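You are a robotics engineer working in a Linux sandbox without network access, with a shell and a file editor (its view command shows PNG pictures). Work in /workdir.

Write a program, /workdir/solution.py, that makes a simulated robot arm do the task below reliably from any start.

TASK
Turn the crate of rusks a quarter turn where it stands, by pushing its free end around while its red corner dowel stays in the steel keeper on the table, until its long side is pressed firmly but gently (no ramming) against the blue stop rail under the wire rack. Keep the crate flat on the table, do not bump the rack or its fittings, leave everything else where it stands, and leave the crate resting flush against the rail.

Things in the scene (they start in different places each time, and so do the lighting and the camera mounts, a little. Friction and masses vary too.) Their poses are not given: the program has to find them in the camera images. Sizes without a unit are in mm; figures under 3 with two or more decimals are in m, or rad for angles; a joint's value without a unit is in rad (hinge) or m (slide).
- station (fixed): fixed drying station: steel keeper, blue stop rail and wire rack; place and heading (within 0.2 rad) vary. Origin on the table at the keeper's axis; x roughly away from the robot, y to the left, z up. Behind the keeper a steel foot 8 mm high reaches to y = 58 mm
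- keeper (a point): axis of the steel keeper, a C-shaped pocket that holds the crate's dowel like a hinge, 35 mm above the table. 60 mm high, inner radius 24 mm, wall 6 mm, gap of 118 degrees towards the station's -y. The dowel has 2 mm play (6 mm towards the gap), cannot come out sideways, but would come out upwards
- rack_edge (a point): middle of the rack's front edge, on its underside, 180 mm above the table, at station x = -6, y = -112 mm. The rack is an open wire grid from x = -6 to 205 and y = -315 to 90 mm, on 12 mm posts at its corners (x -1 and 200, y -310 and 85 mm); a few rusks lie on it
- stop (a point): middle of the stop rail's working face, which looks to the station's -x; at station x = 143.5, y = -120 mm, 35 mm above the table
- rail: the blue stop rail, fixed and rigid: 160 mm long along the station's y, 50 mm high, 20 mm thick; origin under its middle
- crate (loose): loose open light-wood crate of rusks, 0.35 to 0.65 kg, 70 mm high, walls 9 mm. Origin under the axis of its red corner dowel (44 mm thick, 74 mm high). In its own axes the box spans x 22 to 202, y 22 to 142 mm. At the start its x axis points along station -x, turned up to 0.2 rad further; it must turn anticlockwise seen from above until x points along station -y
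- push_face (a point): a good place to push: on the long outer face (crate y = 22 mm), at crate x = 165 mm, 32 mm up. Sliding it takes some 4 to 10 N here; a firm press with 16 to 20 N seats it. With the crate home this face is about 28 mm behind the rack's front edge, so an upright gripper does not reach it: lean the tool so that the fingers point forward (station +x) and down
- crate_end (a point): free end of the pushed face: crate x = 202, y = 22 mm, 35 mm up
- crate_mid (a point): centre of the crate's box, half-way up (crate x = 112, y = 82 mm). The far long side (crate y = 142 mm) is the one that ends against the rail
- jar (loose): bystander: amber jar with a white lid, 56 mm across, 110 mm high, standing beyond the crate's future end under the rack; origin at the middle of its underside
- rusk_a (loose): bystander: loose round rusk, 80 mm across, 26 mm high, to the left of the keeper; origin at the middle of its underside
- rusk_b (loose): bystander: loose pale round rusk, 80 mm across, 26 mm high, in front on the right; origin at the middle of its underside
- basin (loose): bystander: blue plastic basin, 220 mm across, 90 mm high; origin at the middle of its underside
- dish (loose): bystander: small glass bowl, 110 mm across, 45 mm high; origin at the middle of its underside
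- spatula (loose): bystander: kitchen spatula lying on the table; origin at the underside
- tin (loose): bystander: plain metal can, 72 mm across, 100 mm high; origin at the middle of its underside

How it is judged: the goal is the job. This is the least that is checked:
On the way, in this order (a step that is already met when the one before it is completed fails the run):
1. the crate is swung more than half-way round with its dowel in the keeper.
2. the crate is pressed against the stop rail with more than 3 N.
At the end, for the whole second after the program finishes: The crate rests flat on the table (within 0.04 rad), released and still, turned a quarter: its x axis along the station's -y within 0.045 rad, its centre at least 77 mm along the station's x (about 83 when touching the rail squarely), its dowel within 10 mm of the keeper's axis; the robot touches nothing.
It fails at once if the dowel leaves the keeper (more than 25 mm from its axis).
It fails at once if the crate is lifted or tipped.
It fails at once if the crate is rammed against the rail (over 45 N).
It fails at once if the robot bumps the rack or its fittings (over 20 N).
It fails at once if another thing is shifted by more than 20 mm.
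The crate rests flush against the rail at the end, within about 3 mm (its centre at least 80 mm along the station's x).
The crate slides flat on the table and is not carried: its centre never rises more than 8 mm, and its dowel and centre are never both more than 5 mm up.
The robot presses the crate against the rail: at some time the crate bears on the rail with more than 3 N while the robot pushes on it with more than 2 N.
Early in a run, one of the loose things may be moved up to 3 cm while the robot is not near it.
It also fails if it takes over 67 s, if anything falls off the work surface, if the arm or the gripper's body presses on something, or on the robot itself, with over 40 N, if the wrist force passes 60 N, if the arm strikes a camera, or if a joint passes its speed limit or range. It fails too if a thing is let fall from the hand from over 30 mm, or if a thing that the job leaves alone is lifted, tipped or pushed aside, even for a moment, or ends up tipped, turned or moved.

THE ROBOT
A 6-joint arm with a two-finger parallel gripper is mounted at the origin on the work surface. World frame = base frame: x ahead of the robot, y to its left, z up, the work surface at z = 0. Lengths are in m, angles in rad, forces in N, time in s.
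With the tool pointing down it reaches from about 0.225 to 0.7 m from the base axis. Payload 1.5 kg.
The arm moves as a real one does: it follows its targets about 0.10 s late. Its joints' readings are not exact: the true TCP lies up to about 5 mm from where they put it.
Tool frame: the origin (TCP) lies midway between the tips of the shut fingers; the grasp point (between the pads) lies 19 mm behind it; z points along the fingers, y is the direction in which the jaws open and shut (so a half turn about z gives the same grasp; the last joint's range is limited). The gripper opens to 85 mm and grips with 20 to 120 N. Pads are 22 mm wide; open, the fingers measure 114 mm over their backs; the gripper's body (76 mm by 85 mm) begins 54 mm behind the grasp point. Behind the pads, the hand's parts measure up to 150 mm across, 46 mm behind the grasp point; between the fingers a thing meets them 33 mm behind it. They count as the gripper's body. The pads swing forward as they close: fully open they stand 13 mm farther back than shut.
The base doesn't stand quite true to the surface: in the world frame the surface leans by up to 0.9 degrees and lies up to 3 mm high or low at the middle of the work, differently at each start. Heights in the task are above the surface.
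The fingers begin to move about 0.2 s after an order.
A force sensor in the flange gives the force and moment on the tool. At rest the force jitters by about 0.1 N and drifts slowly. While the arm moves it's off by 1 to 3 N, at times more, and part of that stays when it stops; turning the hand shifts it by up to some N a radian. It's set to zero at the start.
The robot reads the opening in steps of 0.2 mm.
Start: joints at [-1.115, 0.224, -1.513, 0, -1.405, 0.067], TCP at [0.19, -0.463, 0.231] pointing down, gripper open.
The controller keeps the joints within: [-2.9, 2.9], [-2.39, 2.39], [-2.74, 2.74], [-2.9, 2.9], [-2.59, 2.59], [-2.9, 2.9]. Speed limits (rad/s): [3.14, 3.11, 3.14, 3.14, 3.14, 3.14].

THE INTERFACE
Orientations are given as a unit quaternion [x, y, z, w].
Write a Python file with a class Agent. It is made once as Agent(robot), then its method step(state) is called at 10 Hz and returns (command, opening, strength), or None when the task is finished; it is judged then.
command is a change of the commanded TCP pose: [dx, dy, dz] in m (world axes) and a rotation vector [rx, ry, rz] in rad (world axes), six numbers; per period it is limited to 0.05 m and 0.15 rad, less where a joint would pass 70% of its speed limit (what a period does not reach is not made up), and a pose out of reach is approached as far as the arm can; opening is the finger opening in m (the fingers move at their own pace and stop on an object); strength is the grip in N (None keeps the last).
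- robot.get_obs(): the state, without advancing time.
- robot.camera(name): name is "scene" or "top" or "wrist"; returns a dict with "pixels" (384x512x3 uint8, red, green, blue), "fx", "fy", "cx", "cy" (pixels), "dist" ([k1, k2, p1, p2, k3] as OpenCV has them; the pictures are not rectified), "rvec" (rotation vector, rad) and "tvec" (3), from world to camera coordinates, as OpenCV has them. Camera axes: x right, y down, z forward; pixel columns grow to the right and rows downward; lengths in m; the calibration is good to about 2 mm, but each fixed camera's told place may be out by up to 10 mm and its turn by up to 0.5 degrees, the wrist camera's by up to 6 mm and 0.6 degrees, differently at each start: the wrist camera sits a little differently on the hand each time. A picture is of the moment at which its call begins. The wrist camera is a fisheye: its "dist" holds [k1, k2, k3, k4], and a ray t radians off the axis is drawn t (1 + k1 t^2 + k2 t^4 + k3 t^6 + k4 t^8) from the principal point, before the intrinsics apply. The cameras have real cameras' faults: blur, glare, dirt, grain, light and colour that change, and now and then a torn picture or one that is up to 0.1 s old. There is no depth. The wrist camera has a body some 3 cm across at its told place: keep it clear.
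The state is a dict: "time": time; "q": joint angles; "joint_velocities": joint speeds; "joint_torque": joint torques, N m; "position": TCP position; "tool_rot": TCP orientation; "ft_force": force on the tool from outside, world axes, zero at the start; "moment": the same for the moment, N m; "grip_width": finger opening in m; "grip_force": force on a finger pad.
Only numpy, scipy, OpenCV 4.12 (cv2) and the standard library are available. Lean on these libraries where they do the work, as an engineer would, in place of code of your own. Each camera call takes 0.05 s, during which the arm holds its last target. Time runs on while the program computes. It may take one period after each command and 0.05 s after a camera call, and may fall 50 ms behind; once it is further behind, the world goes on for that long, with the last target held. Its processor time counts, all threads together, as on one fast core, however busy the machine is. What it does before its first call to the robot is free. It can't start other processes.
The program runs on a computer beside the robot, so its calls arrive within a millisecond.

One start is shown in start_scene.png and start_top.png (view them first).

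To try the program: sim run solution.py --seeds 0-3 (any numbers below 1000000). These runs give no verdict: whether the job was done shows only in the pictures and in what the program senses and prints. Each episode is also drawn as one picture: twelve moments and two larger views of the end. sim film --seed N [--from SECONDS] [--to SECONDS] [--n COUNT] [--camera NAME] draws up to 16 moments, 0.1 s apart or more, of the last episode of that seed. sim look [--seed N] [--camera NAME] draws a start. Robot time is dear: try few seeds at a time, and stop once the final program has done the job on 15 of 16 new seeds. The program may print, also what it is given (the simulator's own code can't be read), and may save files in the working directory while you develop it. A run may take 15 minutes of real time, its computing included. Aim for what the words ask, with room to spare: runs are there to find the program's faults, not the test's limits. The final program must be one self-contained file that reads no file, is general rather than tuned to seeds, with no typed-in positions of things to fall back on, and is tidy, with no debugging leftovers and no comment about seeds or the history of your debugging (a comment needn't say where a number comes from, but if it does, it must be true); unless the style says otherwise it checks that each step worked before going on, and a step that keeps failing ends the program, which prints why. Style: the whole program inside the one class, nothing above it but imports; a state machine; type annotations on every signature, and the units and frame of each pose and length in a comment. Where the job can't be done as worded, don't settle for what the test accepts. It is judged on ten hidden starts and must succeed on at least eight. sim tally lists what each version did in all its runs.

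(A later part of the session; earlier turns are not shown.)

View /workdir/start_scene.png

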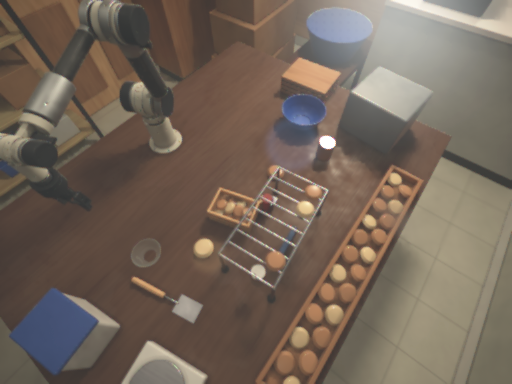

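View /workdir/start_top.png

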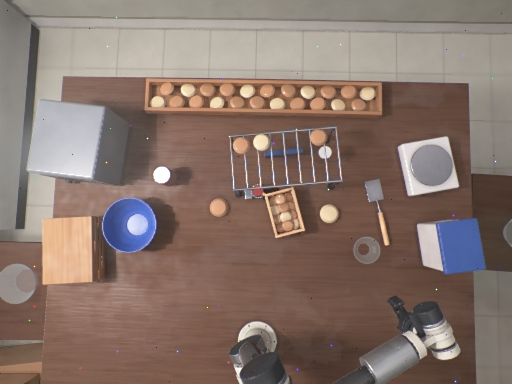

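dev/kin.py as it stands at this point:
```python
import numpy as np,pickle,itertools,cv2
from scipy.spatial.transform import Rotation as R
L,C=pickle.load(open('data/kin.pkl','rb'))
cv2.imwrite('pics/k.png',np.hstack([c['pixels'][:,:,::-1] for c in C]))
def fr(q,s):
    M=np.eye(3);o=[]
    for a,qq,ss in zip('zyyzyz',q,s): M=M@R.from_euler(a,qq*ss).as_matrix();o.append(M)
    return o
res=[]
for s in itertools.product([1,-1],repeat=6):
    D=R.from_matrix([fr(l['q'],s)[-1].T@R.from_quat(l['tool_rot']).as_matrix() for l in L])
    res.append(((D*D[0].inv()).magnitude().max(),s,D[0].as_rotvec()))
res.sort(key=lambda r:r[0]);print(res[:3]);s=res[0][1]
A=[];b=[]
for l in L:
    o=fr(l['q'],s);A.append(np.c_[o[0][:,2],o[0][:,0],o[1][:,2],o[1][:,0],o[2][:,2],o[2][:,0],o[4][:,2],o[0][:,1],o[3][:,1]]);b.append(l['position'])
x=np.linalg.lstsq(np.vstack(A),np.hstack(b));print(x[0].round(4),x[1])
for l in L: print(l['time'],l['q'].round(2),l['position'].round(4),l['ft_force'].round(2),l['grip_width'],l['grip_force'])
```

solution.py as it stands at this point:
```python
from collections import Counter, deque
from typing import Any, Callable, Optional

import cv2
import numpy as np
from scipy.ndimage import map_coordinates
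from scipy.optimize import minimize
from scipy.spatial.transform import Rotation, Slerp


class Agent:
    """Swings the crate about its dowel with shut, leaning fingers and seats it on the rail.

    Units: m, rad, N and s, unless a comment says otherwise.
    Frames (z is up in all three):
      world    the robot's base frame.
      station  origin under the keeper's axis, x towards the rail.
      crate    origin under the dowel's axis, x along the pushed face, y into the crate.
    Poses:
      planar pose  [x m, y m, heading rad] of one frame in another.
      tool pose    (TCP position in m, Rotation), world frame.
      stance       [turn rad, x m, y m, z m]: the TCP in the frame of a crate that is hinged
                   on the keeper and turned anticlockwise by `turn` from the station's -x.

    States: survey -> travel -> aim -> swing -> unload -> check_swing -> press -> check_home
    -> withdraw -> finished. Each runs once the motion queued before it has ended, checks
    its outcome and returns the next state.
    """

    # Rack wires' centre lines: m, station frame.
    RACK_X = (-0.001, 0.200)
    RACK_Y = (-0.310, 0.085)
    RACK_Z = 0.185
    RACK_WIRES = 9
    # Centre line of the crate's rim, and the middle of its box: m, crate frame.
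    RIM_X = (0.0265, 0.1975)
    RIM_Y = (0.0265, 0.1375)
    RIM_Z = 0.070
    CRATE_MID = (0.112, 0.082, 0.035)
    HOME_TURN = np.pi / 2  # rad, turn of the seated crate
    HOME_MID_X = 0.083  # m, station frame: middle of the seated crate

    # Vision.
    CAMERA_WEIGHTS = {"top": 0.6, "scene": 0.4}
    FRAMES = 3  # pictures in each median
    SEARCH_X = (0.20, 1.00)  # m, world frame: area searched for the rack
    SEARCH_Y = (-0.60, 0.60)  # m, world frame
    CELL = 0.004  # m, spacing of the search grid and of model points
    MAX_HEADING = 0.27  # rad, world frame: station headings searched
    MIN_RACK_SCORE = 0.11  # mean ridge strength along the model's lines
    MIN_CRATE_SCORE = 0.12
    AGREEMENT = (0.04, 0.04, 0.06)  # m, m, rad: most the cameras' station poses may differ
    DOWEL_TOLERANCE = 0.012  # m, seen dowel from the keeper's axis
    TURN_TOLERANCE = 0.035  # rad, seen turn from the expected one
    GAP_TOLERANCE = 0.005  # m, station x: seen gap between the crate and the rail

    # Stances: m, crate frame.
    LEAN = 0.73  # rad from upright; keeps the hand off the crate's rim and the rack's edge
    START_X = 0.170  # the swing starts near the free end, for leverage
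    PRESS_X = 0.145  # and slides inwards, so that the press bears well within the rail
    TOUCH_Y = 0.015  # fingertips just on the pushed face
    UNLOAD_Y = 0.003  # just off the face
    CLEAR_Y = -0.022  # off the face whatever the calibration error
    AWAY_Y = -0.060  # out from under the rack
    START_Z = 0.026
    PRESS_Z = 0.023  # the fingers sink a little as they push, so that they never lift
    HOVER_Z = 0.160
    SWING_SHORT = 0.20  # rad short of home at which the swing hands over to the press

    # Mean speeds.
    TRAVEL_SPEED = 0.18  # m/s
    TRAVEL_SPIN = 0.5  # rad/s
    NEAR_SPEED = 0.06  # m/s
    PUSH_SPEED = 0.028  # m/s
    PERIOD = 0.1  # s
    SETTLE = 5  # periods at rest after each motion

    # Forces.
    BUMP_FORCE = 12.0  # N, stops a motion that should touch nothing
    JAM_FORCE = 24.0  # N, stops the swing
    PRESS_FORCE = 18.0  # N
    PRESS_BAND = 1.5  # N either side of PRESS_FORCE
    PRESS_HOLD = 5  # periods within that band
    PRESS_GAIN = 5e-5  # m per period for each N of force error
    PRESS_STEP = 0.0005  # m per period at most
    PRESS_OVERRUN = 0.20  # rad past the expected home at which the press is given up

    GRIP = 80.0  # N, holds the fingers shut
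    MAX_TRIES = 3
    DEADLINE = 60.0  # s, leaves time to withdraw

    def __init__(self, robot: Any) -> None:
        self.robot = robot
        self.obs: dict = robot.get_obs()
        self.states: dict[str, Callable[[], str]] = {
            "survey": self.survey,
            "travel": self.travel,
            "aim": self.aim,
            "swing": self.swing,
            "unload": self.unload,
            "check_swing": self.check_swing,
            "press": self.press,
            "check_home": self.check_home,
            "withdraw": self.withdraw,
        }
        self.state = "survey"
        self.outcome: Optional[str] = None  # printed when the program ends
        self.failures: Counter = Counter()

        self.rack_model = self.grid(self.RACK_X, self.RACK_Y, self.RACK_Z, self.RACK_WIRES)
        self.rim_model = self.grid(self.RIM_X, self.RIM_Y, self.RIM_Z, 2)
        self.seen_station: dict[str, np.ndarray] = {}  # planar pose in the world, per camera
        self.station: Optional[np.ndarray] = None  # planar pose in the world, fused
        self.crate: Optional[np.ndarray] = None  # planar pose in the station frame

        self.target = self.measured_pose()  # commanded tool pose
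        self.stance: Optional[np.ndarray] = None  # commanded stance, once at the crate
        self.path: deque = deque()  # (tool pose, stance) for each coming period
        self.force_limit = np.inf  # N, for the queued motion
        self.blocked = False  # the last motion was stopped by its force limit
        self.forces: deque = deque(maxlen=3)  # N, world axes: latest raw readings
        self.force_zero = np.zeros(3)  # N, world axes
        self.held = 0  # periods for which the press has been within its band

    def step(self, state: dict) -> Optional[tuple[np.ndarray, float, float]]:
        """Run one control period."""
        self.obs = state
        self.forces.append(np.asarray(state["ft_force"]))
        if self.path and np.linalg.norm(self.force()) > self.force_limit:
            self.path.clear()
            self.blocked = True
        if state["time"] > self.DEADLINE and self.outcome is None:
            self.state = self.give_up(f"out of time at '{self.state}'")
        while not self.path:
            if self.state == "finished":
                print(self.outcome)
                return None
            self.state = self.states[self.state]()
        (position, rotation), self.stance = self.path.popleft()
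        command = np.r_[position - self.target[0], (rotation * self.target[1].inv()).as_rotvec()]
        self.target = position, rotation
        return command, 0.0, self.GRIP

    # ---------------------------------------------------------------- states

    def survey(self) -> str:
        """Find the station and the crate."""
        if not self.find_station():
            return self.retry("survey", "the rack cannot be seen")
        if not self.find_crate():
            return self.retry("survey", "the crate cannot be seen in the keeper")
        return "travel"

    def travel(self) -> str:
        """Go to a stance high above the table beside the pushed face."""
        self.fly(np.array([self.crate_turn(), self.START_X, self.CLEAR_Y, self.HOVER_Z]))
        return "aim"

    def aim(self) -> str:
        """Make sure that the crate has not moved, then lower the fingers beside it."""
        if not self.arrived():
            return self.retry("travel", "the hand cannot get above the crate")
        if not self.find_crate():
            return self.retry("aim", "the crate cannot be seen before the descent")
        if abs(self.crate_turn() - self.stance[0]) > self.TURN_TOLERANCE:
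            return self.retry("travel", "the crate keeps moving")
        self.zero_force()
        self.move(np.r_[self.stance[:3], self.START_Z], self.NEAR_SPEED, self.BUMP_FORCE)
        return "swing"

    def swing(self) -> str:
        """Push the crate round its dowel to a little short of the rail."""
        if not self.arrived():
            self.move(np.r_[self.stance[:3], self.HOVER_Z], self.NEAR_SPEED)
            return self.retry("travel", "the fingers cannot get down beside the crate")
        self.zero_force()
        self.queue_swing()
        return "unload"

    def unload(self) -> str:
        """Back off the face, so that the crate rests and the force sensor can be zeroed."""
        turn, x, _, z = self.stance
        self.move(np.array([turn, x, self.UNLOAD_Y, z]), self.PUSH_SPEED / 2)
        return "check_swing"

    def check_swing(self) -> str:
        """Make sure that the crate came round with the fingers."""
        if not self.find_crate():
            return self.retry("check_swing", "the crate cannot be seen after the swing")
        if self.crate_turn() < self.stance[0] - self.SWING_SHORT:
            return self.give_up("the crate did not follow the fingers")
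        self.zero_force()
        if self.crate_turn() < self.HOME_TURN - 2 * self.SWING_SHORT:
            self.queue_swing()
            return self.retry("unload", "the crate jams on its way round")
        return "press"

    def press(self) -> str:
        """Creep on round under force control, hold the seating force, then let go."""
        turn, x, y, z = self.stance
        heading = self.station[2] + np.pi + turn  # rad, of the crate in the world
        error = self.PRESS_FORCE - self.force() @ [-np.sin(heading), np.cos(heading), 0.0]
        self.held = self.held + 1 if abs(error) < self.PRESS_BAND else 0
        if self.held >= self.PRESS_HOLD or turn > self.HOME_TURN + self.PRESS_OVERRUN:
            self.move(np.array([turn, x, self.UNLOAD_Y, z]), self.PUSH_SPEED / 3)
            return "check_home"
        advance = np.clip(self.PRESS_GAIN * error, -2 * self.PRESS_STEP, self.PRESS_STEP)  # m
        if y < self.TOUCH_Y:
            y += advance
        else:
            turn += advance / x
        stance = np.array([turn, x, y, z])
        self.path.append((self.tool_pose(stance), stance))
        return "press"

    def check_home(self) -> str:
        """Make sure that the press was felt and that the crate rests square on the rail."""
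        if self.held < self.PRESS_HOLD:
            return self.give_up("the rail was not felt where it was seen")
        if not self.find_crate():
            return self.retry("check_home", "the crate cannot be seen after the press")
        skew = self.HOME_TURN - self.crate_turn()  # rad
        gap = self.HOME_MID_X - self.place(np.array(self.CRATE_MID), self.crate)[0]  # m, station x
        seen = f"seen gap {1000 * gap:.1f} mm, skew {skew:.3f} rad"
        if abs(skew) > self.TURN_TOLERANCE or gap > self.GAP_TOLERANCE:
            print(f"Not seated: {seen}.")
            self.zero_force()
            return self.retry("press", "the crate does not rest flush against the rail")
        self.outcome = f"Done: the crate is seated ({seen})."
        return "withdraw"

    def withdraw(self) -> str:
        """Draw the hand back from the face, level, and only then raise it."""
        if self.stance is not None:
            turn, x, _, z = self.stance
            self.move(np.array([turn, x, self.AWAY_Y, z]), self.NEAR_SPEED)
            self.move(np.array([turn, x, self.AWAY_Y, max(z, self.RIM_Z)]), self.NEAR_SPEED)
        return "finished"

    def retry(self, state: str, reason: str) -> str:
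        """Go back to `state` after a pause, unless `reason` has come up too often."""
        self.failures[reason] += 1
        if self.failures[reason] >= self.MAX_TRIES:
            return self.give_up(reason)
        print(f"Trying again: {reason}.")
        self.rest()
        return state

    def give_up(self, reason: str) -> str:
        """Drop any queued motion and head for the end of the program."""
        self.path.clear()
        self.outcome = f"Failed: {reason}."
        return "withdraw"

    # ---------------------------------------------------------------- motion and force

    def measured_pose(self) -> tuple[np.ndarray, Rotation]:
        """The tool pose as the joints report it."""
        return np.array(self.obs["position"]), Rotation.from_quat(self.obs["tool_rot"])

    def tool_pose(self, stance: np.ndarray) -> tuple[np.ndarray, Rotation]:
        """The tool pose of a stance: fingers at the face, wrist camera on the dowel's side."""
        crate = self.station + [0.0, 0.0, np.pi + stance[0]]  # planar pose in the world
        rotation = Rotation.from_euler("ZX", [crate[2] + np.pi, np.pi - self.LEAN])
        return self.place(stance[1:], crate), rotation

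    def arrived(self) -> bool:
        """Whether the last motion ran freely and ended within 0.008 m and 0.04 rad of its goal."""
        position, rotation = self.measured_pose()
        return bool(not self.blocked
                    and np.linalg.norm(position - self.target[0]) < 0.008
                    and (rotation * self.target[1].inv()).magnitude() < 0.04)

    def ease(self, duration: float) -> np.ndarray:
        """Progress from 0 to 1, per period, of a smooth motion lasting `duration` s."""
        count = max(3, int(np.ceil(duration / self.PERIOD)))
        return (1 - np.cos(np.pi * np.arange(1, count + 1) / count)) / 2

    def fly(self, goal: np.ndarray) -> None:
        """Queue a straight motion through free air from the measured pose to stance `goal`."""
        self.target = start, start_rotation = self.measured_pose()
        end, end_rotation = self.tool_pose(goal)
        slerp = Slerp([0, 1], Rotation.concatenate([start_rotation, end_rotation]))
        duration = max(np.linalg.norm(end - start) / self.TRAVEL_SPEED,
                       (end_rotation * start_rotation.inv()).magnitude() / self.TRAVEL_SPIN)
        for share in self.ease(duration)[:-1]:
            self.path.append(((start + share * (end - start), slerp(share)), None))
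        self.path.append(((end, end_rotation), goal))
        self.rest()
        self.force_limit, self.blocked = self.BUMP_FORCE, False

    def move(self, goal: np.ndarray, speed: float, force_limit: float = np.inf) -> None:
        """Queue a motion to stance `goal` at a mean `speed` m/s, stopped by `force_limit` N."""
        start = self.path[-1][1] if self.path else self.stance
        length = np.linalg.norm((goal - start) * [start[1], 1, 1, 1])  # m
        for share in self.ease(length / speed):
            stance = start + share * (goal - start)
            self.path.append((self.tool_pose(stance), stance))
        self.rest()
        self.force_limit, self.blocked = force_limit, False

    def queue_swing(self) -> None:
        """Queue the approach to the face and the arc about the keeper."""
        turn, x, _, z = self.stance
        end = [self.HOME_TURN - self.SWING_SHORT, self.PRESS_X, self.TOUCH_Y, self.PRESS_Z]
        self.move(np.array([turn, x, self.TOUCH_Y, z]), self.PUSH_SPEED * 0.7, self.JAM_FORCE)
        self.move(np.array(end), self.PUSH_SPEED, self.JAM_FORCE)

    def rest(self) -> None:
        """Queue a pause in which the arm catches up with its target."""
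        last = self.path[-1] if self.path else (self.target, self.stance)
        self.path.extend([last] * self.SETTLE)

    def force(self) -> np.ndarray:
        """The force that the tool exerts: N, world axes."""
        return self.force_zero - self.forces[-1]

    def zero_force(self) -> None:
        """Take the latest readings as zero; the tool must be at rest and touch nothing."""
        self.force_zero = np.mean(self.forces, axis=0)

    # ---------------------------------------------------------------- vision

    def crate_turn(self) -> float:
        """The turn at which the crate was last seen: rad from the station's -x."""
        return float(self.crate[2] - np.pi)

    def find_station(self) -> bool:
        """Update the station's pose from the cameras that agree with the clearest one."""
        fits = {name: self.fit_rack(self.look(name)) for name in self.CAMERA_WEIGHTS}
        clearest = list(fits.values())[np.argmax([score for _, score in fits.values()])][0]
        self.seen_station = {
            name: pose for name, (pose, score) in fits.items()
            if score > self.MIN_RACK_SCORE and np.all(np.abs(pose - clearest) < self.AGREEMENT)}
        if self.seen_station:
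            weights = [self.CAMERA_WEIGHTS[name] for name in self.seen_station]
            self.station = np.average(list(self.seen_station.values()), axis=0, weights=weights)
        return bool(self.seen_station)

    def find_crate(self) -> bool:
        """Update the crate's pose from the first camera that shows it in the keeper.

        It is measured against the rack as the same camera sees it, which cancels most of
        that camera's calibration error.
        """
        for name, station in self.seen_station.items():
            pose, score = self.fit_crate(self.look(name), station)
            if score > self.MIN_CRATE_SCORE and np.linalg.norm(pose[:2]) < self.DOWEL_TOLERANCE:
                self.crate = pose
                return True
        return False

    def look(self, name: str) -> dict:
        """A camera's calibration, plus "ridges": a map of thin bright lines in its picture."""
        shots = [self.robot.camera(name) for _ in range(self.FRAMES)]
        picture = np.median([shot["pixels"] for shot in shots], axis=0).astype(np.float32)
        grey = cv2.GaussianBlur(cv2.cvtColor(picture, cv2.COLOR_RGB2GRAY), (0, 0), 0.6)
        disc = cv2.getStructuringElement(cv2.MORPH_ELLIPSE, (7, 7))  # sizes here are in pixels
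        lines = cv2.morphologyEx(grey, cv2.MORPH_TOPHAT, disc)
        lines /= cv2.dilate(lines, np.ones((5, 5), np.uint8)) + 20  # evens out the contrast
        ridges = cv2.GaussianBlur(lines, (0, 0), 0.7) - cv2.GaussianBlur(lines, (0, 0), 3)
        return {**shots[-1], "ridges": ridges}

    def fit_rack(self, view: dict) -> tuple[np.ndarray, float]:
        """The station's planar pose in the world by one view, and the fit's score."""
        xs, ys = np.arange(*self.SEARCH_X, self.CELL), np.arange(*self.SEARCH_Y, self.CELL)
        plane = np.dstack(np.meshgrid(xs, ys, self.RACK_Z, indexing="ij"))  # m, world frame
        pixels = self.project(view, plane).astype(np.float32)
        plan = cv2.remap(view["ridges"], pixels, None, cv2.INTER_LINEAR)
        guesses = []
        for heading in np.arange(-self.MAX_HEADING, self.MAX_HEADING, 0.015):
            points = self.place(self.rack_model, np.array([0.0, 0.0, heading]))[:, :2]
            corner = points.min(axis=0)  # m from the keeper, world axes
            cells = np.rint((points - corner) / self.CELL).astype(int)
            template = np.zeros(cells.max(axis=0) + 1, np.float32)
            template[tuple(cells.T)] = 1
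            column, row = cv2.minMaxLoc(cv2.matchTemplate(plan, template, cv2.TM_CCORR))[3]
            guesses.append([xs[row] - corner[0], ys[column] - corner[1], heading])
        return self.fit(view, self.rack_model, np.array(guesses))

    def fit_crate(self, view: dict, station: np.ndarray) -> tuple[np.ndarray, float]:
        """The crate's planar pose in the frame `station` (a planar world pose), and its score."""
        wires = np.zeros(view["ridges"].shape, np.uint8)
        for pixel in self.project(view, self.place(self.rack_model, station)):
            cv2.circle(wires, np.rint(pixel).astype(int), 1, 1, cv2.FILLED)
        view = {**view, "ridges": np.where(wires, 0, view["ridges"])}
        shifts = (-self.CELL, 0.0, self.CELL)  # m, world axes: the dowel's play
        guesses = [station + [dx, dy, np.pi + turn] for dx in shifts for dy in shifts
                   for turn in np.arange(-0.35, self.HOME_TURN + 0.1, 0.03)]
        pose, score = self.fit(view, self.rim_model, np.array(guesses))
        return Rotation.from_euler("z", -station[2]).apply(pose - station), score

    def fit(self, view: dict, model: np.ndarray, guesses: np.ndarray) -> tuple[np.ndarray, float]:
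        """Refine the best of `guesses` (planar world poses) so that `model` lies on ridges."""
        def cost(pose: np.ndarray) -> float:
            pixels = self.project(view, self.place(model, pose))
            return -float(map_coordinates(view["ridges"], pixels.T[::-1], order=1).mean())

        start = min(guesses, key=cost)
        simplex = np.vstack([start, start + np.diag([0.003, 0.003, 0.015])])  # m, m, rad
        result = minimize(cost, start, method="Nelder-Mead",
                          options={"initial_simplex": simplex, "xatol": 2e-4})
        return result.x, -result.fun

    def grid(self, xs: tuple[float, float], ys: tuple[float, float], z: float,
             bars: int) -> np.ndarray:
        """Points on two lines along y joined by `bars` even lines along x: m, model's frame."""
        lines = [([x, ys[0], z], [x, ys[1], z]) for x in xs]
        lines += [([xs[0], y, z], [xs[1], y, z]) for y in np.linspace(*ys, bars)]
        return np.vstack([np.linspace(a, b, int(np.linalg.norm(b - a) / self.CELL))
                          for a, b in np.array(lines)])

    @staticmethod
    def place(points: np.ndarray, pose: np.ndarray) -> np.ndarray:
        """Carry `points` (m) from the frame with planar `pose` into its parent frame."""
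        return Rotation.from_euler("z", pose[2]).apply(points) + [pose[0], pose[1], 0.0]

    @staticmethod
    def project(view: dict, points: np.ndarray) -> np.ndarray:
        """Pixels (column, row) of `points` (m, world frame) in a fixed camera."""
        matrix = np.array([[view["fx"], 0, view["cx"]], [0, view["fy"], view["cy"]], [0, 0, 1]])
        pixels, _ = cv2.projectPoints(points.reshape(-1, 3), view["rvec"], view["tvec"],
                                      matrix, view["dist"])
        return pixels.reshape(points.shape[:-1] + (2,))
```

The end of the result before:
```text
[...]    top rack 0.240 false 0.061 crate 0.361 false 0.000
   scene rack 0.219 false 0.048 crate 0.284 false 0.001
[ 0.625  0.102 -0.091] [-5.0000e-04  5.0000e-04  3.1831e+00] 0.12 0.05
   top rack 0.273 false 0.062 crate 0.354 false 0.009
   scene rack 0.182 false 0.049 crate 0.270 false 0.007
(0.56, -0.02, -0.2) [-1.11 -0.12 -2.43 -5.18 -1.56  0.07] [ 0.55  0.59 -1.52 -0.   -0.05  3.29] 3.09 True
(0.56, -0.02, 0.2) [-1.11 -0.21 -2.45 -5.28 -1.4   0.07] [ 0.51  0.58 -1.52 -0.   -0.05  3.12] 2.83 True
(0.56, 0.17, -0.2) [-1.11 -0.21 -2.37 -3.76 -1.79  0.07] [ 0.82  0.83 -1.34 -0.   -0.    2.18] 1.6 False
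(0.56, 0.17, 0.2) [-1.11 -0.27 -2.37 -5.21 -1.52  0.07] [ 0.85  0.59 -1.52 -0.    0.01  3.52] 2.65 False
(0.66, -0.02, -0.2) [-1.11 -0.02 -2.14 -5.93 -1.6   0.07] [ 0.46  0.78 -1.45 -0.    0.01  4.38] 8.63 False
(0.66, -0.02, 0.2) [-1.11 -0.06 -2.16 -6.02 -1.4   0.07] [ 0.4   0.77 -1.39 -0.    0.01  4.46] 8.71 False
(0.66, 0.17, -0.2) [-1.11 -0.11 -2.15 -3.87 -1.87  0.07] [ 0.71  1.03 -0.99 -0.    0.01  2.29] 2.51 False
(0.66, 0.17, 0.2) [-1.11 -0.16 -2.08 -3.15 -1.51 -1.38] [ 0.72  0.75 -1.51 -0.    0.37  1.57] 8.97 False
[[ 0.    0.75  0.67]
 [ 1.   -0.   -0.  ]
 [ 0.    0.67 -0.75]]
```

```bash
cd /workdir; cat > dev/ik.py <<'E'
import numpy as np,itertools
from scipy.spatial.transform import Rotation as R
from scipy.optimize import least_squares
def fk(q):
    M=np.eye(3);o=[]
    for a,qq,ss in zip('zyyzyz',q,(1,1,-1,1,-1,1)): M=M@R.from_euler(a,qq*ss).as_matrix();o.append(M)
    return .2616*o[0][:,2]+.3573*o[1][:,2]+.4255*o[2][:,2]+.3084*o[4][:,2]+.0126*o[0][:,1]-.0459*o[3][:,1],R.from_matrix(M)*R.from_euler('z',np.pi)
for l0,l1,q0 in [(.5,.52,[.4,.4,-1.9,-.8,-1,.8]),(.8,1.0,[.5,.5,-1.9,1.8,1,-1.5]),(.95,.95,[.5,.5,-1.9,1.8,1,-1.5]),(.85,1.05,[.5,.5,-1.9,1.8,1,-1.5])]:
  Q=[];sv=[];e=0
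  for st in itertools.product([.56,.67],[-.02,.17],[-.2,.2]):
    q=q0
    for a in np.linspace(0,1.65,12):
        h=st[2]+np.pi+a;l=l0+(l1-l0)*min(1,a/1.37);r=R.from_euler('ZX',[h+np.pi,np.pi-l]);p=R.from_euler('z',h).apply([.16,.015,.025])+[st[0],st[1],0]
        def res(q):
            P,Rr=fk(q);return np.r_[P-p,.3*(Rr*r.inv()).as_rotvec()]
        s=least_squares(res,q);q=s.x;Q.append(q);e=max(e,s.cost);sv.append(np.linalg.svd(s.jac)[1][-1])
  Q=np.array(Q);print(l0,l1,Q.min(0).round(2),Q.max(0).round(2),round(min(sv),3),e<1e-8)
E
python3 dev/ik.py; sed -i 's/x\[0\].round(4)/x[0].round(7)/' dev/kin.py; python3 dev/kin.py | sed -n 2,3p
```

```text
0.5 0.52 [-0.37  0.19 -2.32 -0.96 -1.4  -2.65] [ 0.72  0.82 -1.28  0.58 -0.21  1.06] 0.025 True
0.8 1.0 [-0.57  0.29 -2.37 -1.25  0.39 -2.59] [ 0.68  1.04 -0.97  2.65  1.72 -0.86] 0.044 True
0.95 0.95 [-0.56  0.33 -2.35 -1.34  0.35 -2.47] [ 0.72  1.17 -0.82  2.59  1.87 -0.76] 0.043 True
0.85 1.05 [-0.58  0.32 -2.38 -1.17  0.48 -2.52] [ 0.7   1.08 -0.92  2.63  1.77 -0.94] 0.054 True
[ 0.26158 -0.       0.35735 -0.       0.42545  0.       0.30835  0.0126
 -0.0459 ] [9.31188627e-31]
```

```bash
cd /workdir; cat > dev/ed.py <<'E'
s=open('solution.py').read()
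def rp(a,b):
    global s
    assert s.count(a)==1,a
    s=s.replace(a,b)
def between(a,b,new):
    global s
    i=s.index(a);j=s.index(b,i);s=s[:i]+new+s[j:]
rp("import minimize","import least_squares, minimize")
rp("Rotation, Slerp","Rotation")
between("    States: survey",'    """\n\n    # Rack','''    States: survey -> bend_wrist -> travel -> aim -> swing -> unload -> check_swing -> press
    -> check_home -> withdraw -> finished. Each runs once the motion queued before it has
    ended, and returns the next state.
''')
rp("    # Vision.\n",'''    # Arm: each joint's axis, and the link after it in m in that joint's frame.
    JOINT_AXES = ((0, 0, 1), (0, 1, 0), (0, -1, 0), (0, 0, 1), (0, -1, 0), (0, 0, 1))
    LINKS = ((0, 0.0126, 0.26158), (0, 0, 0.35735), (0, 0, 0.42545),
             (0, -0.0459, 0), (0, 0, 0.30835), (0, 0, 0))
    JOINT_LIMITS = (2.9, 2.39, 2.74, 2.9, 2.59, 2.9)  # rad, either way
    # A hand that leans forward comes into line with the forearm, which is singular, unless
    # joint 5 is bent upwards; so the joint is taken through zero beforehand, in free air.
    WRIST_BEND = 0.6  # rad, joint 5
    WORK_POSTURE = (0.5, 0.3, -1.8, 2.0, 1.1, 0.0)  # rad: picks the inverse kinematics' branch

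    # Vision.
''')
rp("    LEAN = 0.73  # rad from upright; keeps the hand off the crate's rim and the rack's edge\n","")
rp("hands over to the press\n","""hands over to the press
    START_LEAN = 0.85  # rad from upright: keeps the hand off the crate's rim
    PRESS_LEAN = 1.05  # rad from upright: keeps the hand and its camera off the rack
""")
rp("TOUCH_Y = 0.015","TOUCH_Y = 0.016");rp("START_Z = 0.026","START_Z = 0.029");rp("PRESS_Z = 0.023","PRESS_Z = 0.025");rp("HOVER_Z = 0.160","HOVER_Z = 0.260  # higher than the rack")
between("    TRAVEL_SPEED =","    NEAR_SPEED","    JOINT_SPEED = 0.65  # rad/s\n")
rp("    BUMP_FORCE = 12.0  # N, stops a motion that should touch nothing\n","""    FLIGHT_FORCE = 18.0  # N, stops a large motion, in which the sensor's zero shifts
    BUMP_FORCE = 10.0  # N, stops the descent
""")
rp('''            "travel": self''','''            "bend_wrist": self.bend_wrist,
            "travel": self''')
between('''        return "travel"\n''','    def aim','''        return "bend_wrist"

    def bend_wrist(self) -> str:
        """Swing the hand outwards and upwards, by joint 5 alone."""
        joints = np.array(self.obs["q"])  # rad
        joints[4] = self.WRIST_BEND
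        self.fly(joints)
        return "travel"

    def travel(self) -> str:
        """Go to a stance high above the table beside the pushed face."""
        if self.obs["q"][4] < self.WRIST_BEND / 2:
            return self.retry("bend_wrist", "the wrist does not bend upwards")
        stance = np.array([self.crate_turn(), self.START_X, self.CLEAR_Y, self.HOVER_Z])
        joints = self.solve_joints(self.tool_pose(stance))
        if joints is None:
            return self.give_up("the crate is out of reach")
        self.fly(joints, stance)
        return "aim"

''')
between('        """The tool pose of a stance','    def arrived','''        """The tool pose of a stance: fingers pointing at the face, wrist camera on top."""
        crate = self.station + [0.0, 0.0, np.pi + stance[0]]  # planar pose in the world
        lean = np.interp(stance[0], [0.0, self.HOME_TURN - self.SWING_SHORT],
                         [self.START_LEAN, self.PRESS_LEAN])
        rotation = Rotation.from_euler("ZYZ", [crate[2] + np.pi / 2, np.pi - lean, np.pi])
        return self.place(stance[1:], crate), rotation

    def joint_pose(self, joints: np.ndarray) -> tuple[np.ndarray, Rotation]:
        """The tool pose at `joints` (rad)."""
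        position, rotation = np.zeros(3), Rotation.identity()
        for angle, axis, link in zip(joints, self.JOINT_AXES, self.LINKS):
            rotation = rotation * Rotation.from_rotvec(angle * np.array(axis))
            position = position + rotation.apply(link)
        return position, rotation * Rotation.from_euler("z", np.pi)

    def solve_joints(self, pose: tuple[np.ndarray, Rotation]) -> Optional[np.ndarray]:
        """The joints (rad) that give the tool pose `pose`, or None if it is out of reach."""
        def miss(joints: np.ndarray) -> np.ndarray:
            return self.change(self.joint_pose(joints), pose)

        limits = np.array(self.JOINT_LIMITS)
        result = least_squares(miss, self.WORK_POSTURE, bounds=(-limits, limits))
        return result.x if np.abs(result.fun).max() < 1e-4 else None

    @staticmethod
    def change(start: tuple[np.ndarray, Rotation], end: tuple[np.ndarray, Rotation]) -> np.ndarray:
        """Shift (m) and rotation vector (rad) from one tool pose to another, world axes."""
        return np.r_[end[0] - start[0], (end[1] * start[1].inv()).as_rotvec()]

''')
between("        position, rotation = self.measured_pose()\n        return bool","    def ease",'''        miss = self.change(self.measured_pose(), self.target)
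        return bool(not self.blocked
                    and np.linalg.norm(miss[:3]) < 0.008 and np.linalg.norm(miss[3:]) < 0.04)

''')
between("        (position, rotation), self.stance =","        return command",'''        pose, self.stance = self.path.popleft()
        command = self.change(self.target, pose)
        self.target = pose
''')
between("    def fly","    def move",'''    def fly(self, goal: np.ndarray, stance: Optional[np.ndarray] = None) -> None:
        """Queue a motion through free air to the joints `goal` (rad), which give `stance`."""
        start = np.array(self.obs["q"])  # rad
        self.target = self.measured_pose()
        self.zero_force()
        for share in self.ease(np.abs(goal - start).max() / self.JOINT_SPEED)[:-1]:
            self.path.append((self.joint_pose(start + share * (goal - start)), None))
        self.path.append((self.joint_pose(goal), stance))
        self.rest()
        self.force_limit, self.blocked = self.FLIGHT_FORCE, False

''')
open('solution.py','w').write(s)
E
python3 dev/ed.py
cat > dev/wrap.txt <<'E'

import pickle, time
Base=Agent
class Agent(Base):
    def __init__(s,r):
        super().__init__(r); s.L=[]; s.V=[]; s.fn='/workdir/data/r_%d.pkl'%(time.time()*1000); print(s.fn)
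    def look(s,n):
        v=super().look(n); s.V.append((s.state,n,v)); return v
    def find_crate(s):
        ok=super().find_crate(); print('%.1f'%s.obs['time'],s.state,ok,s.station.round(3),(s.crate-[0,0,np.pi]).round(4),None if s.stance is None else s.stance.round(3)); return ok
    def step(s,st):
        o=super().step(st); s.L.append((s.state,st,s.stance,s.target[0],s.force(),s.blocked))
        if o is None or len(s.L)%50==0: pickle.dump((s.L,s.V if o is None else [],s.station,s.seen_station),open(s.fn,'wb'))
        return o
E
cat > dev/show.py <<'E'
import pickle,glob,sys,numpy as np
np.set_printoptions(suppress=True,linewidth=200)
from scipy.spatial.transform import Rotation as R
L,V,S,_=pickle.load(open(sorted(glob.glob('data/r_*'))[int(sys.argv[1])],'rb'))
for i,(n,st,s,t,f,b) in enumerate(L):
    if i%int(sys.argv[2])==0 or (n=='press' and np.linalg.norm(f)>10):
        r=R.from_euler('z',-(S[2]+np.pi+s[0]) if s is not None else 0)
        print('%.1f'%st['time'],n,st['q'].round(2),None if s is None else s.round(3),(1000*r.apply(st['position']-t)).round(1),r.apply(f).round(1),'B'*b)
E
cat solution.py dev/wrap.txt > dev/logged.py; sim run dev/logged.py --seeds 1; python3 dev/show.py -1 4
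```

```text
seed 1: ran (42.2 s)
  peaks (forces smoothed over 0.04 s; joint_speed as a share of its limit): {'wrist_N': 21.57, 'joint_speed': 0.32}
  printed:
    /workdir/data/r_1799188756162.pkl
    0.0 survey True [0.611 0.13  0.177] [-0.0027 -0.0002  0.0994] None
    8.2 aim True [0.611 0.13  0.177] [-0.0026 -0.0002  0.0994] [ 0.099  0.17  -0.022  0.26 ]
    25.1 check_swing True [0.611 0.13  0.177] [-2.4000e-03  3.0000e-04  1.3496e+00] [1.371 0.145 0.003 0.025]
    37.9 check_home True [0.611 0.13  0.177] [-1.9000e-03 -7.0000e-04  1.5776e+00] [1.601 0.145 0.003 0.025]
    Done: the crate is seated (seen gap 2.2 mm, skew -0.007 rad).
seed 1 drawn, picture: /workdir/pics/film_8_1.png
1 run
0.0 travel [-1.12  0.22 -1.51  0.   -1.4   0.07] None [-0.7  1.4 -0. ] [0. 0. 0.] 
0.8 travel [-1.12  0.22 -1.51  0.   -1.36  0.07] None [-10.5  21.5  -2.1] [ 0.6 -0.3 -0.1] 
1.2 travel [-1.12  0.22 -1.51  0.   -1.16  0.07] None [-18.6  38.1 -13.9] [ 0.3 -1.3 -0.9] 
1.6 travel [-1.12  0.22 -1.51  0.   -0.84  0.07] None [-20.2  41.3 -35.4] [ 1.7 -4.  -0.4] 
2.0 travel [-1.12  0.22 -1.51  0.   -0.45  0.07] None [-13.5  27.6 -54. ] [ 1.3 -3.7 -1.4] 
2.5 travel [-1.12  0.22 -1.51  0.   -0.05  0.07] None [ -3.2   6.5 -55.7] [ 2.1 -3.4 -1.1] 
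2.9 travel [-1.12  0.22 -1.51  0.    0.29  0.07] None [  3.4  -6.8 -40.5] [ 1.8 -5.5 -0.3] 
3.2 travel [-1.12  0.22 -1.51  0.    0.52  0.07] None [  3.2  -6.5 -18.1] [ 1.9 -7.2  1.7] 
3.6 travel [-1.12  0.22 -1.51  0.    0.6   0.07] None [ 0.1 -0.1 -0.4] [ 2.8 -6.5  1.5] 
4.0 aim [-1.12  0.22 -1.51  0.    0.6   0.07] None [-1.5 -0.9 -0.2] [ 0.2  0.  -0.2] 
4.5 aim [-1.09  0.23 -1.51  0.04  0.62  0.05] None [-22.2 -14.6  -2.2] [ 0.9  1.  -0.9] 
4.8 aim [-0.96  0.23 -1.51  0.2   0.69 -0.04] None [-33.8 -28.2   4. ] [ 0.1  0.8 -0.9] 
5.2 aim [-0.76  0.24 -1.51  0.48  0.81 -0.18] None [-36.  -41.5  21.1] [ 1.2 -0.2  1.6] 
5.7 aim [-0.5   0.24 -1.52  0.83  0.97 -0.36] None [-30.1 -57.2  41.9] [-0.2  0.7  1. ] 
6.0 aim [-0.21  0.25 -1.53  1.22  1.15 -0.56] None [-13.6 -75.1  56.2] [ 0.1  3.3 -3.1] 
6.5 aim [ 0.08  0.26 -1.54  1.61  1.32 -0.76] None [ 12.8 -81.2  52.6] [-0.7  2.5 -0.8] 
6.8 aim [ 0.33  0.27 -1.55  1.95  1.47 -0.93] None [ 32.1 -65.1  35.5] [-0.2  1.9 -1.5] 
7.2 aim [ 0.52  0.27 -1.55  2.19  1.58 -1.06] None [ 29.5 -35.8  17.7] [-1.   3.9 -2.2] 
7.7 aim [ 0.62  0.28 -1.56  2.33  1.64 -1.13] [ 0.099  0.17  -0.022  0.26 ] [-6.1  8.7  3.9] [ 0.1 -4.9 -3. ] 
8.1 aim [ 0.63  0.28 -1.56  2.34  1.65 -1.14] [ 0.099  0.17  -0.022  0.26 ] [-0.3  0.4 -0.4] [ 1.2 -4.5 -3.1] 
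8.6 swing [ 0.63  0.28 -1.57  2.34  1.65 -1.14] [ 0.099  0.17  -0.022  0.257] [0.2 0.5 2.5] [-0.3  0.5 -0.1] 
9.0 swing [ 0.63  0.29 -1.58  2.34  1.64 -1.12] [ 0.099  0.17  -0.022  0.242] [0.6 0.6 8. ] [-0.5  0.3  0.4] 
9.4 swing [ 0.63  0.31 -1.6   2.35  1.6  -1.09] [ 0.099  0.17  -0.022  0.218] [ 0.   0.4 12.4] [-0.8  0.9  0.9] 
9.8 swing [ 0.63  0.34 -1.63  2.35  1.56 -1.04] [ 0.099  0.17  -0.022  0.185] [-0.   0.3 15.7] [-0.9 -0.1 -1.2] 
10.2 swing [ 0.63  0.39 -1.66  2.35  1.5  -0.99] [ 0.099  0.17  -0.022  0.149] [ 0.3 -0.  17. ] [ 0.1  0.6 -0.6] 
10.6 swing [ 0.63  0.45 -1.68  2.34  1.45 -0.93] [ 0.099  0.17  -0.022  0.112] [ 0.1  0.3 16.9] [1.1 0.2 0.7] 
11.0 swing [ 0.63  0.51 -1.69  2.33  1.4  -0.88] [ 0.099  0.17  -0.022  0.079] [-0.   0.2 15.1] [-0.4 -0.4  0.1] 
11.4 swing [ 0.63  0.57 -1.69  2.32  1.36 -0.83] [ 0.099  0.17  -0.022  0.052] [-0.   0.4 11.4] [-0.1  0.1  0.6] 
11.8 swing [ 0.63  0.62 -1.69  2.32  1.33 -0.8 ] [ 0.099  0.17  -0.022  0.035] [0.9 0.7 6.1] [-0.5  0.5  0.2] 
12.2 swing [ 0.63  0.64 -1.69  2.31  1.31 -0.78] [ 0.099  0.17  -0.022  0.029] [1.8 1.1 0.1] [-0.3  0.7  0.3] 
12.6 swing [ 0.63  0.65 -1.69  2.31  1.31 -0.78] [ 0.099  0.17  -0.022  0.029] [ 0.1  0.5 -0.7] [-0.8  0.5 -0.6] 
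13.0 unload [ 0.63  0.65 -1.69  2.31  1.31 -0.78] [ 0.099  0.17  -0.02   0.029] [-0.  -1.7 -0.6] [-0.  -0.1  0.2] 
13.4 unload [ 0.62  0.65 -1.69  2.3   1.3  -0.78] [ 0.099  0.17  -0.012  0.029] [-1.6 -6.3 -1.5] [ 0.3 -0.5  0.8] 
13.8 unload [ 0.6   0.63 -1.71  2.29  1.29 -0.79] [ 0.099  0.17  -0.     0.029] [-0.2 -5.5 -0.8] [ 0.9 -0.4  1.7] 
14.2 unload [ 0.58  0.62 -1.72  2.28  1.27 -0.79] [0.099 0.17  0.01  0.029] [-0.1 -4.3 -0.6] [1.1 0.3 0.6] 
14.6 unload [ 0.56  0.62 -1.73  2.27  1.26 -0.8 ] [0.099 0.17  0.016 0.029] [-0.  -1.4 -0.6] [1.  0.6 1.5] 
15.0 unload [ 0.56  0.62 -1.73  2.27  1.26 -0.8 ] [0.099 0.17  0.016 0.029] [-0.1  0.4 -0.6] [0.5 0.5 1.1] 
15.4 unload [ 0.56  0.62 -1.73  2.27  1.26 -0.8 ] [0.101 0.17  0.016 0.029] [-0.   0.  -0.6] [0.6 0.5 1.1] 
15.8 unload [ 0.56  0.61 -1.74  2.26  1.25 -0.8 ] [0.118 0.17  0.016 0.029] [ 0.3 -1.3 -0.6] [0.2 0.4 1.8] 
16.2 unload [ 0.56  0.6  -1.76  2.24  1.24 -0.81] [0.15  0.169 0.016 0.029] [ 0.7 -2.7 -0.6] [-0.9  1.4  0.5] 
16.6 unload [ 0.55  0.59 -1.79  2.21  1.21 -0.81] [0.198 0.168 0.016 0.029] [ 0.8 -3.8 -0.6] [-0.3  1.4  0.8] 
17.0 unload [ 0.54  0.57 -1.82  2.16  1.17 -0.82] [0.259 0.167 0.016 0.028] [ 1.1 -4.9 -0.6] [-0.4  1.2  0.7] 
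17.4 unload [ 0.53  0.55 -1.87  2.1   1.12 -0.83] [0.333 0.165 0.016 0.028] [ 1.2 -5.8 -0.5] [-0.6  0.6  1.4] 
17.8 unload [ 0.51  0.53 -1.91  2.02  1.06 -0.83] [0.417 0.164 0.016 0.028] [ 1.4 -6.5 -0.5] [-0.4  1.6  0.5] 
18.2 unload [ 0.49  0.51 -1.96  1.92  0.99 -0.83] [0.51  0.162 0.016 0.028] [ 1.6 -7.1 -0.5] [0.  0.7 0.5] 
18.6 unload [ 0.46  0.48 -2.01  1.8   0.92 -0.82] [0.608 0.16  0.016 0.027] [ 1.7 -7.4 -0.4] [-0.4  1.7  1. ] 
19.0 unload [ 0.42  0.47 -2.06  1.67  0.84 -0.79] [0.71  0.158 0.016 0.027] [ 1.8 -7.5 -0.4] [-0.1  1.9  1.5] 
19.4 unload [ 0.38  0.46 -2.09  1.51  0.77 -0.74] [0.812 0.156 0.016 0.027] [ 1.8 -7.5 -0.4] [-0.8  0.5  1.3] 
19.8 unload [ 0.34  0.45 -2.12  1.33  0.71 -0.68] [0.912 0.154 0.016 0.026] [ 1.9 -7.3 -0.4] [-0.4  0.5  1.1] 
20.2 unload [ 0.29  0.45 -2.15  1.14  0.66 -0.59] [1.008 0.152 0.016 0.026] [ 1.2 -6.3  1.4] [0.8 2.4 0.8] 
20.6 unload [ 0.25  0.46 -2.16  0.93  0.62 -0.48] [1.096 0.15  0.016 0.026] [ 0.8 -4.8  3.9] [-1.   2.4  1.4] 
21.0 unload [ 0.2   0.47 -2.17  0.72  0.61 -0.37] [1.175 0.149 0.016 0.026] [ 0.9 -3.9  4. ] [0.4 1.9 1.2] 
21.4 unload [ 0.16  0.49 -2.18  0.54  0.6  -0.27] [1.243 0.148 0.016 0.025] [ 1.  -3.   4.1] [-0.6  2.4  0.7] 
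21.8 unload [ 0.13  0.5  -2.18  0.38  0.6  -0.19] [1.298 0.146 0.016 0.025] [ 0.7 -2.6  3. ] [ 0.5  1.8 -0. ] 
22.2 unload [ 0.1   0.52 -2.18  0.26  0.61 -0.13] [1.338 0.146 0.016 0.025] [ 0.9 -3.1  0.4] [ 0.1  2.3 -0.1] 
22.6 unload [ 0.08  0.54 -2.18  0.18  0.62 -0.08] [1.363 0.145 0.016 0.025] [ 0.9 -3.1 -2.1] [1.  2.2 1. ] 
23.0 unload [ 0.07  0.54 -2.17  0.14  0.62 -0.06] [1.371 0.145 0.016 0.025] [ 0.5 -0.4 -0.9] [0.7 2.3 1.2] 
23.4 unload [ 0.07  0.54 -2.17  0.13  0.63 -0.06] [1.371 0.145 0.016 0.025] [ 0.3  0.1 -0.7] [0.8 1.9 1.5] 
23.8 check_swing [ 0.07  0.54 -2.17  0.13  0.63 -0.06] [1.371 0.145 0.013 0.025] [ 0.3  2.9 -0.6] [0.8 2.1 1.7] 
24.2 check_swing [ 0.07  0.54 -2.19  0.13  0.64 -0.06] [1.371 0.145 0.006 0.025] [ 1.2  4.2 -2. ] [0.9 0.9 0.5] 
24.6 check_swing [ 0.07  0.52 -2.21  0.13  0.64 -0.06] [1.371 0.145 0.003 0.025] [ 1.7  0.7 -0.6] [0.8 0.6 1.5] 
25.0 check_swing [ 0.07  0.52 -2.21  0.13  0.64 -0.06] [1.371 0.145 0.003 0.025] [ 0.2  0.3 -0.5] [0.5 0.5 1.1] 
25.6 press [ 0.07  0.52 -2.21  0.13  0.64 -0.06] [1.371 0.145 0.005 0.025] [ 0.3 -1.7 -0.6] [ 0.2 -0.1  0.1] 
25.9 press [ 0.07  0.52 -2.2   0.13  0.64 -0.06] [1.371 0.145 0.007 0.025] [-0.  -0.2  2.2] [ 0.5  0.2 -0.4] 
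26.4 press [ 0.07  0.53 -2.2   0.13  0.64 -0.06] [1.371 0.145 0.009 0.025] [-0.4 -0.8 -0.4] [-0.   0.3  0.2] 
26.8 press [ 0.07  0.53 -2.19  0.13  0.63 -0.06] [1.371 0.145 0.011 0.025] [-0.7 -0.8 -0.6] [-0.4  1.  -0.1] 
27.1 press [ 0.07  0.54 -2.18  0.13  0.63 -0.06] [1.371 0.145 0.013 0.025] [ 0.4 -0.9 -0.7] [-0.5  0.7  0.2] 
27.6 press [ 0.07  0.54 -2.18  0.13  0.63 -0.06] [1.371 0.145 0.015 0.025] [ 0.5 -0.9 -0.7] [-0.1  0.9  0.2] 
27.9 press [ 0.06  0.54 -2.17  0.13  0.63 -0.06] [1.378 0.145 0.016 0.025] [ 0.8 -0.9 -0.6] [0.3 1.1 0.3] 
28.4 press [ 0.06  0.54 -2.17  0.1   0.63 -0.05] [1.391 0.145 0.016 0.025] [ 0.7 -0.9 -0.7] [-0.7  1.  -0.2] 
28.8 press [ 0.05  0.55 -2.17  0.06  0.62 -0.03] [1.405 0.145 0.016 0.025] [ 0.5 -0.9 -0.7] [-0.5  1.7  0.1] 
29.1 press [ 0.04  0.55 -2.17  0.03  0.62 -0.01] [1.419 0.145 0.016 0.025] [ 0.5 -0.9 -0.7] [0.4 1.1 0.1] 
29.6 press [ 0.03  0.55 -2.16 -0.01  0.62  0.  ] [1.433 0.145 0.016 0.025] [ 0.5 -0.9 -0.7] [-0.   1.6 -0.9] 
29.9 press [ 0.02  0.56 -2.16 -0.04  0.62  0.02] [1.447 0.145 0.016 0.025] [ 0.5 -1.  -0.8] [-0.4  1.7 -0.7] 
30.4 press [ 0.01  0.56 -2.16 -0.08  0.62  0.04] [1.46  0.145 0.016 0.025] [ 0.5 -1.1 -1.1] [-0.2  1.9 -1. ] 
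30.8 press [-0.    0.56 -2.15 -0.11  0.63  0.05] [1.474 0.145 0.016 0.025] [ 0.5 -1.1 -1.1] [0.3 2.  0.1] 
31.1 press [-0.01  0.57 -2.15 -0.15  0.63  0.07] [1.488 0.145 0.016 0.025] [ 0.4 -1.  -0.9] [0.2 1.9 0.8] 
31.6 press [-0.02  0.57 -2.15 -0.18  0.63  0.09] [1.502 0.145 0.016 0.025] [ 0.5 -0.9 -0.7] [-0.6  2.   0.5] 
31.9 press [-0.03  0.58 -2.14 -0.21  0.63  0.1 ] [1.516 0.145 0.016 0.025] [ 0.5 -0.9 -0.6] [0.5 2.  0.7] 
32.4 press [-0.04  0.58 -2.14 -0.25  0.63  0.12] [1.529 0.145 0.016 0.025] [ 0.5 -0.9 -0.6] [0.1 2.2 0.2] 
32.8 press [-0.05  0.58 -2.13 -0.28  0.63  0.13] [1.543 0.145 0.016 0.025] [ 0.5 -0.9 -0.6] [-0.5  2.5 -0.1] 
33.1 press [-0.06  0.59 -2.13 -0.31  0.64  0.15] [1.557 0.145 0.016 0.025] [ 0.5 -0.9 -0.6] [-0.2  2.2  0.5] 
33.5 press [-0.07  0.59 -2.12 -0.35  0.64  0.16] [1.571 0.145 0.016 0.025] [ 0.6 -0.9 -0.6] [-0.   2.3  0.3] 
34.0 press [-0.07  0.6  -2.12 -0.38  0.64  0.18] [1.585 0.145 0.016 0.025] [ 0.5 -0.9 -0.6] [-0.9  2.1  0.2] 
34.4 press [-0.08  0.6  -2.11 -0.41  0.64  0.2 ] [1.598 0.145 0.016 0.025] [ 0.5 -0.8 -0.6] [-1.5  1.9 -0.4] 
34.5 press [-0.09  0.6  -2.11 -0.43  0.64  0.2 ] [1.605 0.145 0.016 0.025] [ 0.6 -1.2 -0.7] [-0.4  9.4 -5. ] 
34.6 press [-0.09  0.6  -2.11 -0.44  0.64  0.21] [1.606 0.145 0.016 0.025] [ 0.7 -1.2 -0.8] [-0.  14.6 -8.8] 
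34.8 press [-0.09  0.6  -2.11 -0.44  0.64  0.21] [1.606 0.145 0.016 0.025] [ 0.7 -1.1 -0.8] [  0.5  18.7 -10.6] 
34.9 press [-0.09  0.6  -2.11 -0.45  0.65  0.21] [1.605 0.145 0.016 0.025] [ 0.7 -1.  -0.8] [  0.7  19.6 -11.3] 
35.0 press [-0.09  0.6  -2.11 -0.45  0.65  0.21] [1.605 0.145 0.016 0.025] [ 0.7 -0.9 -0.8] [  0.5  19.5 -11.3] 
35.0 press [-0.09  0.6  -2.11 -0.45  0.65  0.21] [1.604 0.145 0.016 0.025] [ 0.7 -0.8 -0.9] [  0.7  19.7 -11.2] 
35.1 press [-0.09  0.6  -2.11 -0.45  0.65  0.21] [1.604 0.145 0.016 0.025] [ 0.7 -0.7 -0.8] [  0.7  19.3 -11.3] 
35.2 press [-0.09  0.6  -2.11 -0.45  0.65  0.21] [1.603 0.145 0.016 0.025] [ 0.7 -0.7 -0.9] [  0.7  19.6 -11.4] 
35.4 press [-0.09  0.6  -2.11 -0.45  0.65  0.21] [1.603 0.145 0.016 0.025] [ 0.7 -0.6 -0.8] [  0.7  19.4 -11.2] 
35.5 press [-0.09  0.6  -2.11 -0.45  0.65  0.21] [1.602 0.145 0.016 0.025] [ 0.7 -0.5 -0.8] [  0.8  19.5 -11.4] 
35.5 press [-0.09  0.6  -2.11 -0.45  0.65  0.21] [1.602 0.145 0.016 0.025] [ 0.7 -0.5 -0.9] [  1.1  19.5 -11.1] 
35.6 press [-0.09  0.6  -2.11 -0.45  0.65  0.21] [1.601 0.145 0.016 0.025] [ 0.8 -0.4 -0.8] [  2.9  19.2 -10.7] 
35.8 press [-0.09  0.6  -2.11 -0.44  0.65  0.21] [1.601 0.145 0.016 0.025] [ 0.8 -0.4 -0.8] [  4.4  18.8 -10.8] 
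35.9 press [-0.09  0.6  -2.11 -0.44  0.65  0.21] [1.601 0.145 0.016 0.025] [ 0.8 -0.3 -0.8] [  5.6  18.5 -10.5] 
36.0 check_home [-0.09  0.6  -2.11 -0.44  0.65  0.21] [1.601 0.145 0.016 0.025] [ 0.9 -0.2 -0.8] [  6.   18.6 -10.6] 
36.4 check_home [-0.09  0.6  -2.11 -0.44  0.65  0.21] [1.601 0.145 0.012 0.025] [ 0.9  3.4 -0.8] [ 6.  18.9 -9.3] 
36.8 check_home [-0.09  0.6  -2.12 -0.44  0.65  0.2 ] [1.601 0.145 0.007 0.025] [-0.4  4.  -2. ] [ 0.   0.4 -0.3] 
37.1 check_home [-0.1   0.59 -2.14 -0.44  0.66  0.2 ] [1.601 0.145 0.003 0.025] [ 0.3  1.5 -0.6] [0.1 0.1 0.3] 
37.5 check_home [-0.1   0.59 -2.14 -0.44  0.66  0.2 ] [1.601 0.145 0.003 0.025] [ 0.4  0.1 -0.6] [0.2 0.  0.2] 
38.1 finished [-0.1   0.58 -2.14 -0.44  0.66  0.2 ] [ 1.601  0.145 -0.002  0.025] [ 0.3  4.8 -0.8] [-0.   0.1  0.4] 
38.5 finished [-0.11  0.56 -2.19 -0.44  0.69  0.19] [ 1.601  0.145 -0.033  0.025] [ 1.1 16.9 -0.6] [ 0.2 -0.2 -0.1] 
38.9 finished [-0.15  0.52 -2.28 -0.46  0.74  0.17] [ 1.601  0.145 -0.059  0.025] [ 0.6  9.4 -0.6] [0.2 0.7 0.8] 
39.3 finished [-0.16  0.5  -2.31 -0.47  0.75  0.17] [ 1.601  0.145 -0.06   0.025] [ 0.5  0.2 -0.5] [ 0.5  0.5 -0.4] 
39.7 finished [-0.16  0.5  -2.31 -0.47  0.75  0.17] [ 1.601  0.145 -0.06   0.032] [ 0.4  0.3 -6.8] [ 0.6  0.2 -0.1] 
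40.1 finished [-0.16  0.43 -2.33 -0.51  0.7   0.21] [ 1.601  0.145 -0.06   0.063] [  0.2   0.5 -15.4] [0.3 1.4 0.6] 
40.5 finished [-0.16  0.35 -2.34 -0.55  0.65  0.26] [ 1.601  0.145 -0.06   0.07 ] [ 0.5  0.4 -0. ] [ 0.1  0.5 -0.1] 
40.9 finished [-0.16  0.35 -2.34 -0.55  0.65  0.26] [ 1.601  0.145 -0.06   0.07 ] [ 0.4  0.2 -0.3] [0.2 0.2 0.2]
```

View /workdir/pics/film_8_1.png

```bash
cd /workdir; sim film --seed 1 --from 13 --to 41 --n 12 --camera wrist
```

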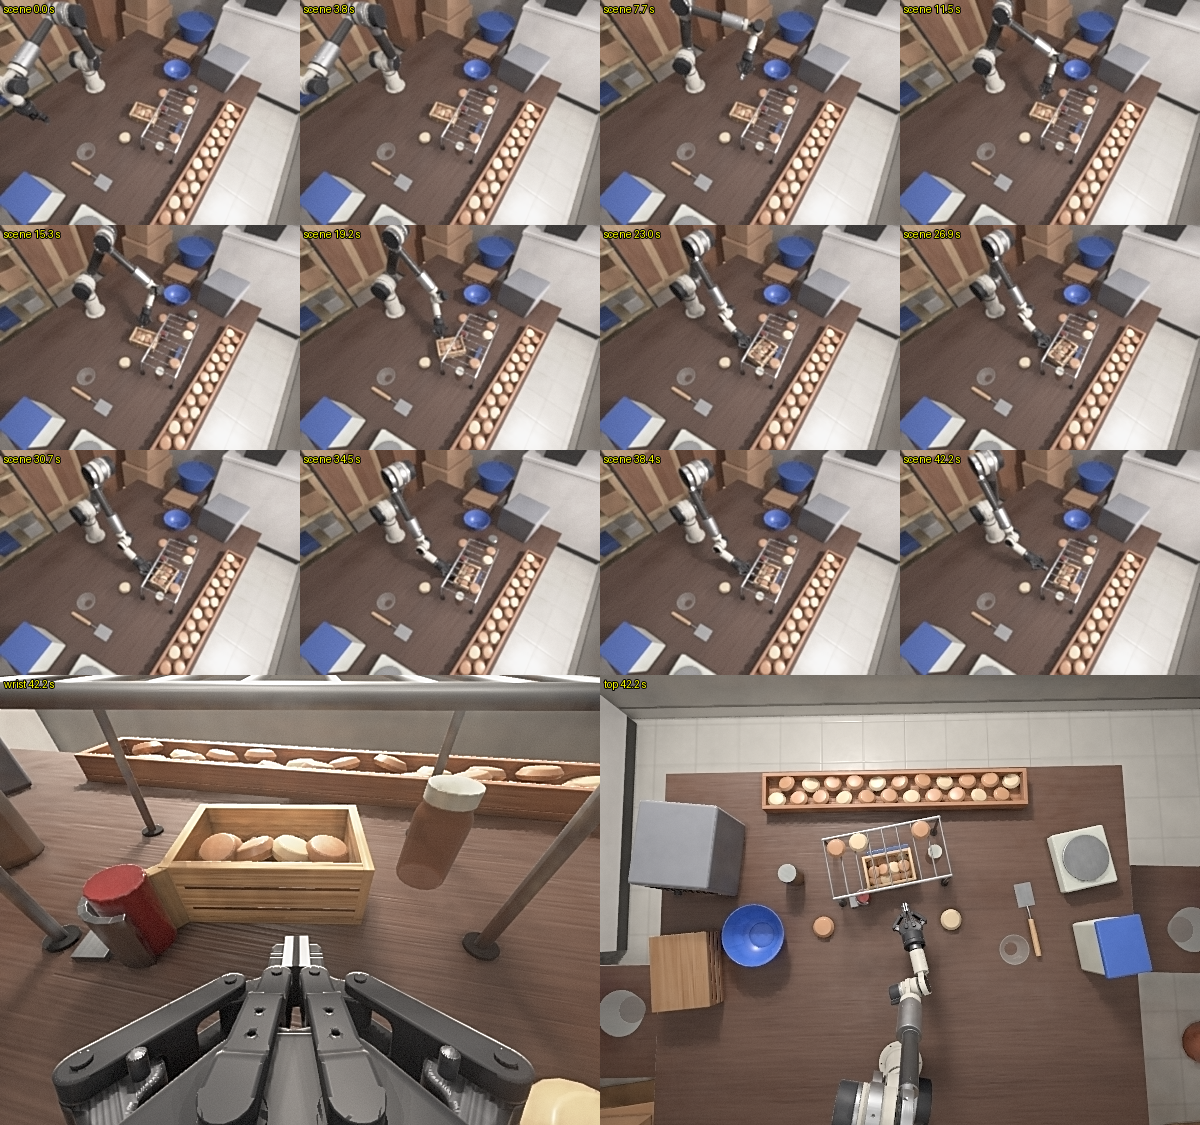

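```text
picture: /workdir/pics/part_0_1.png
```

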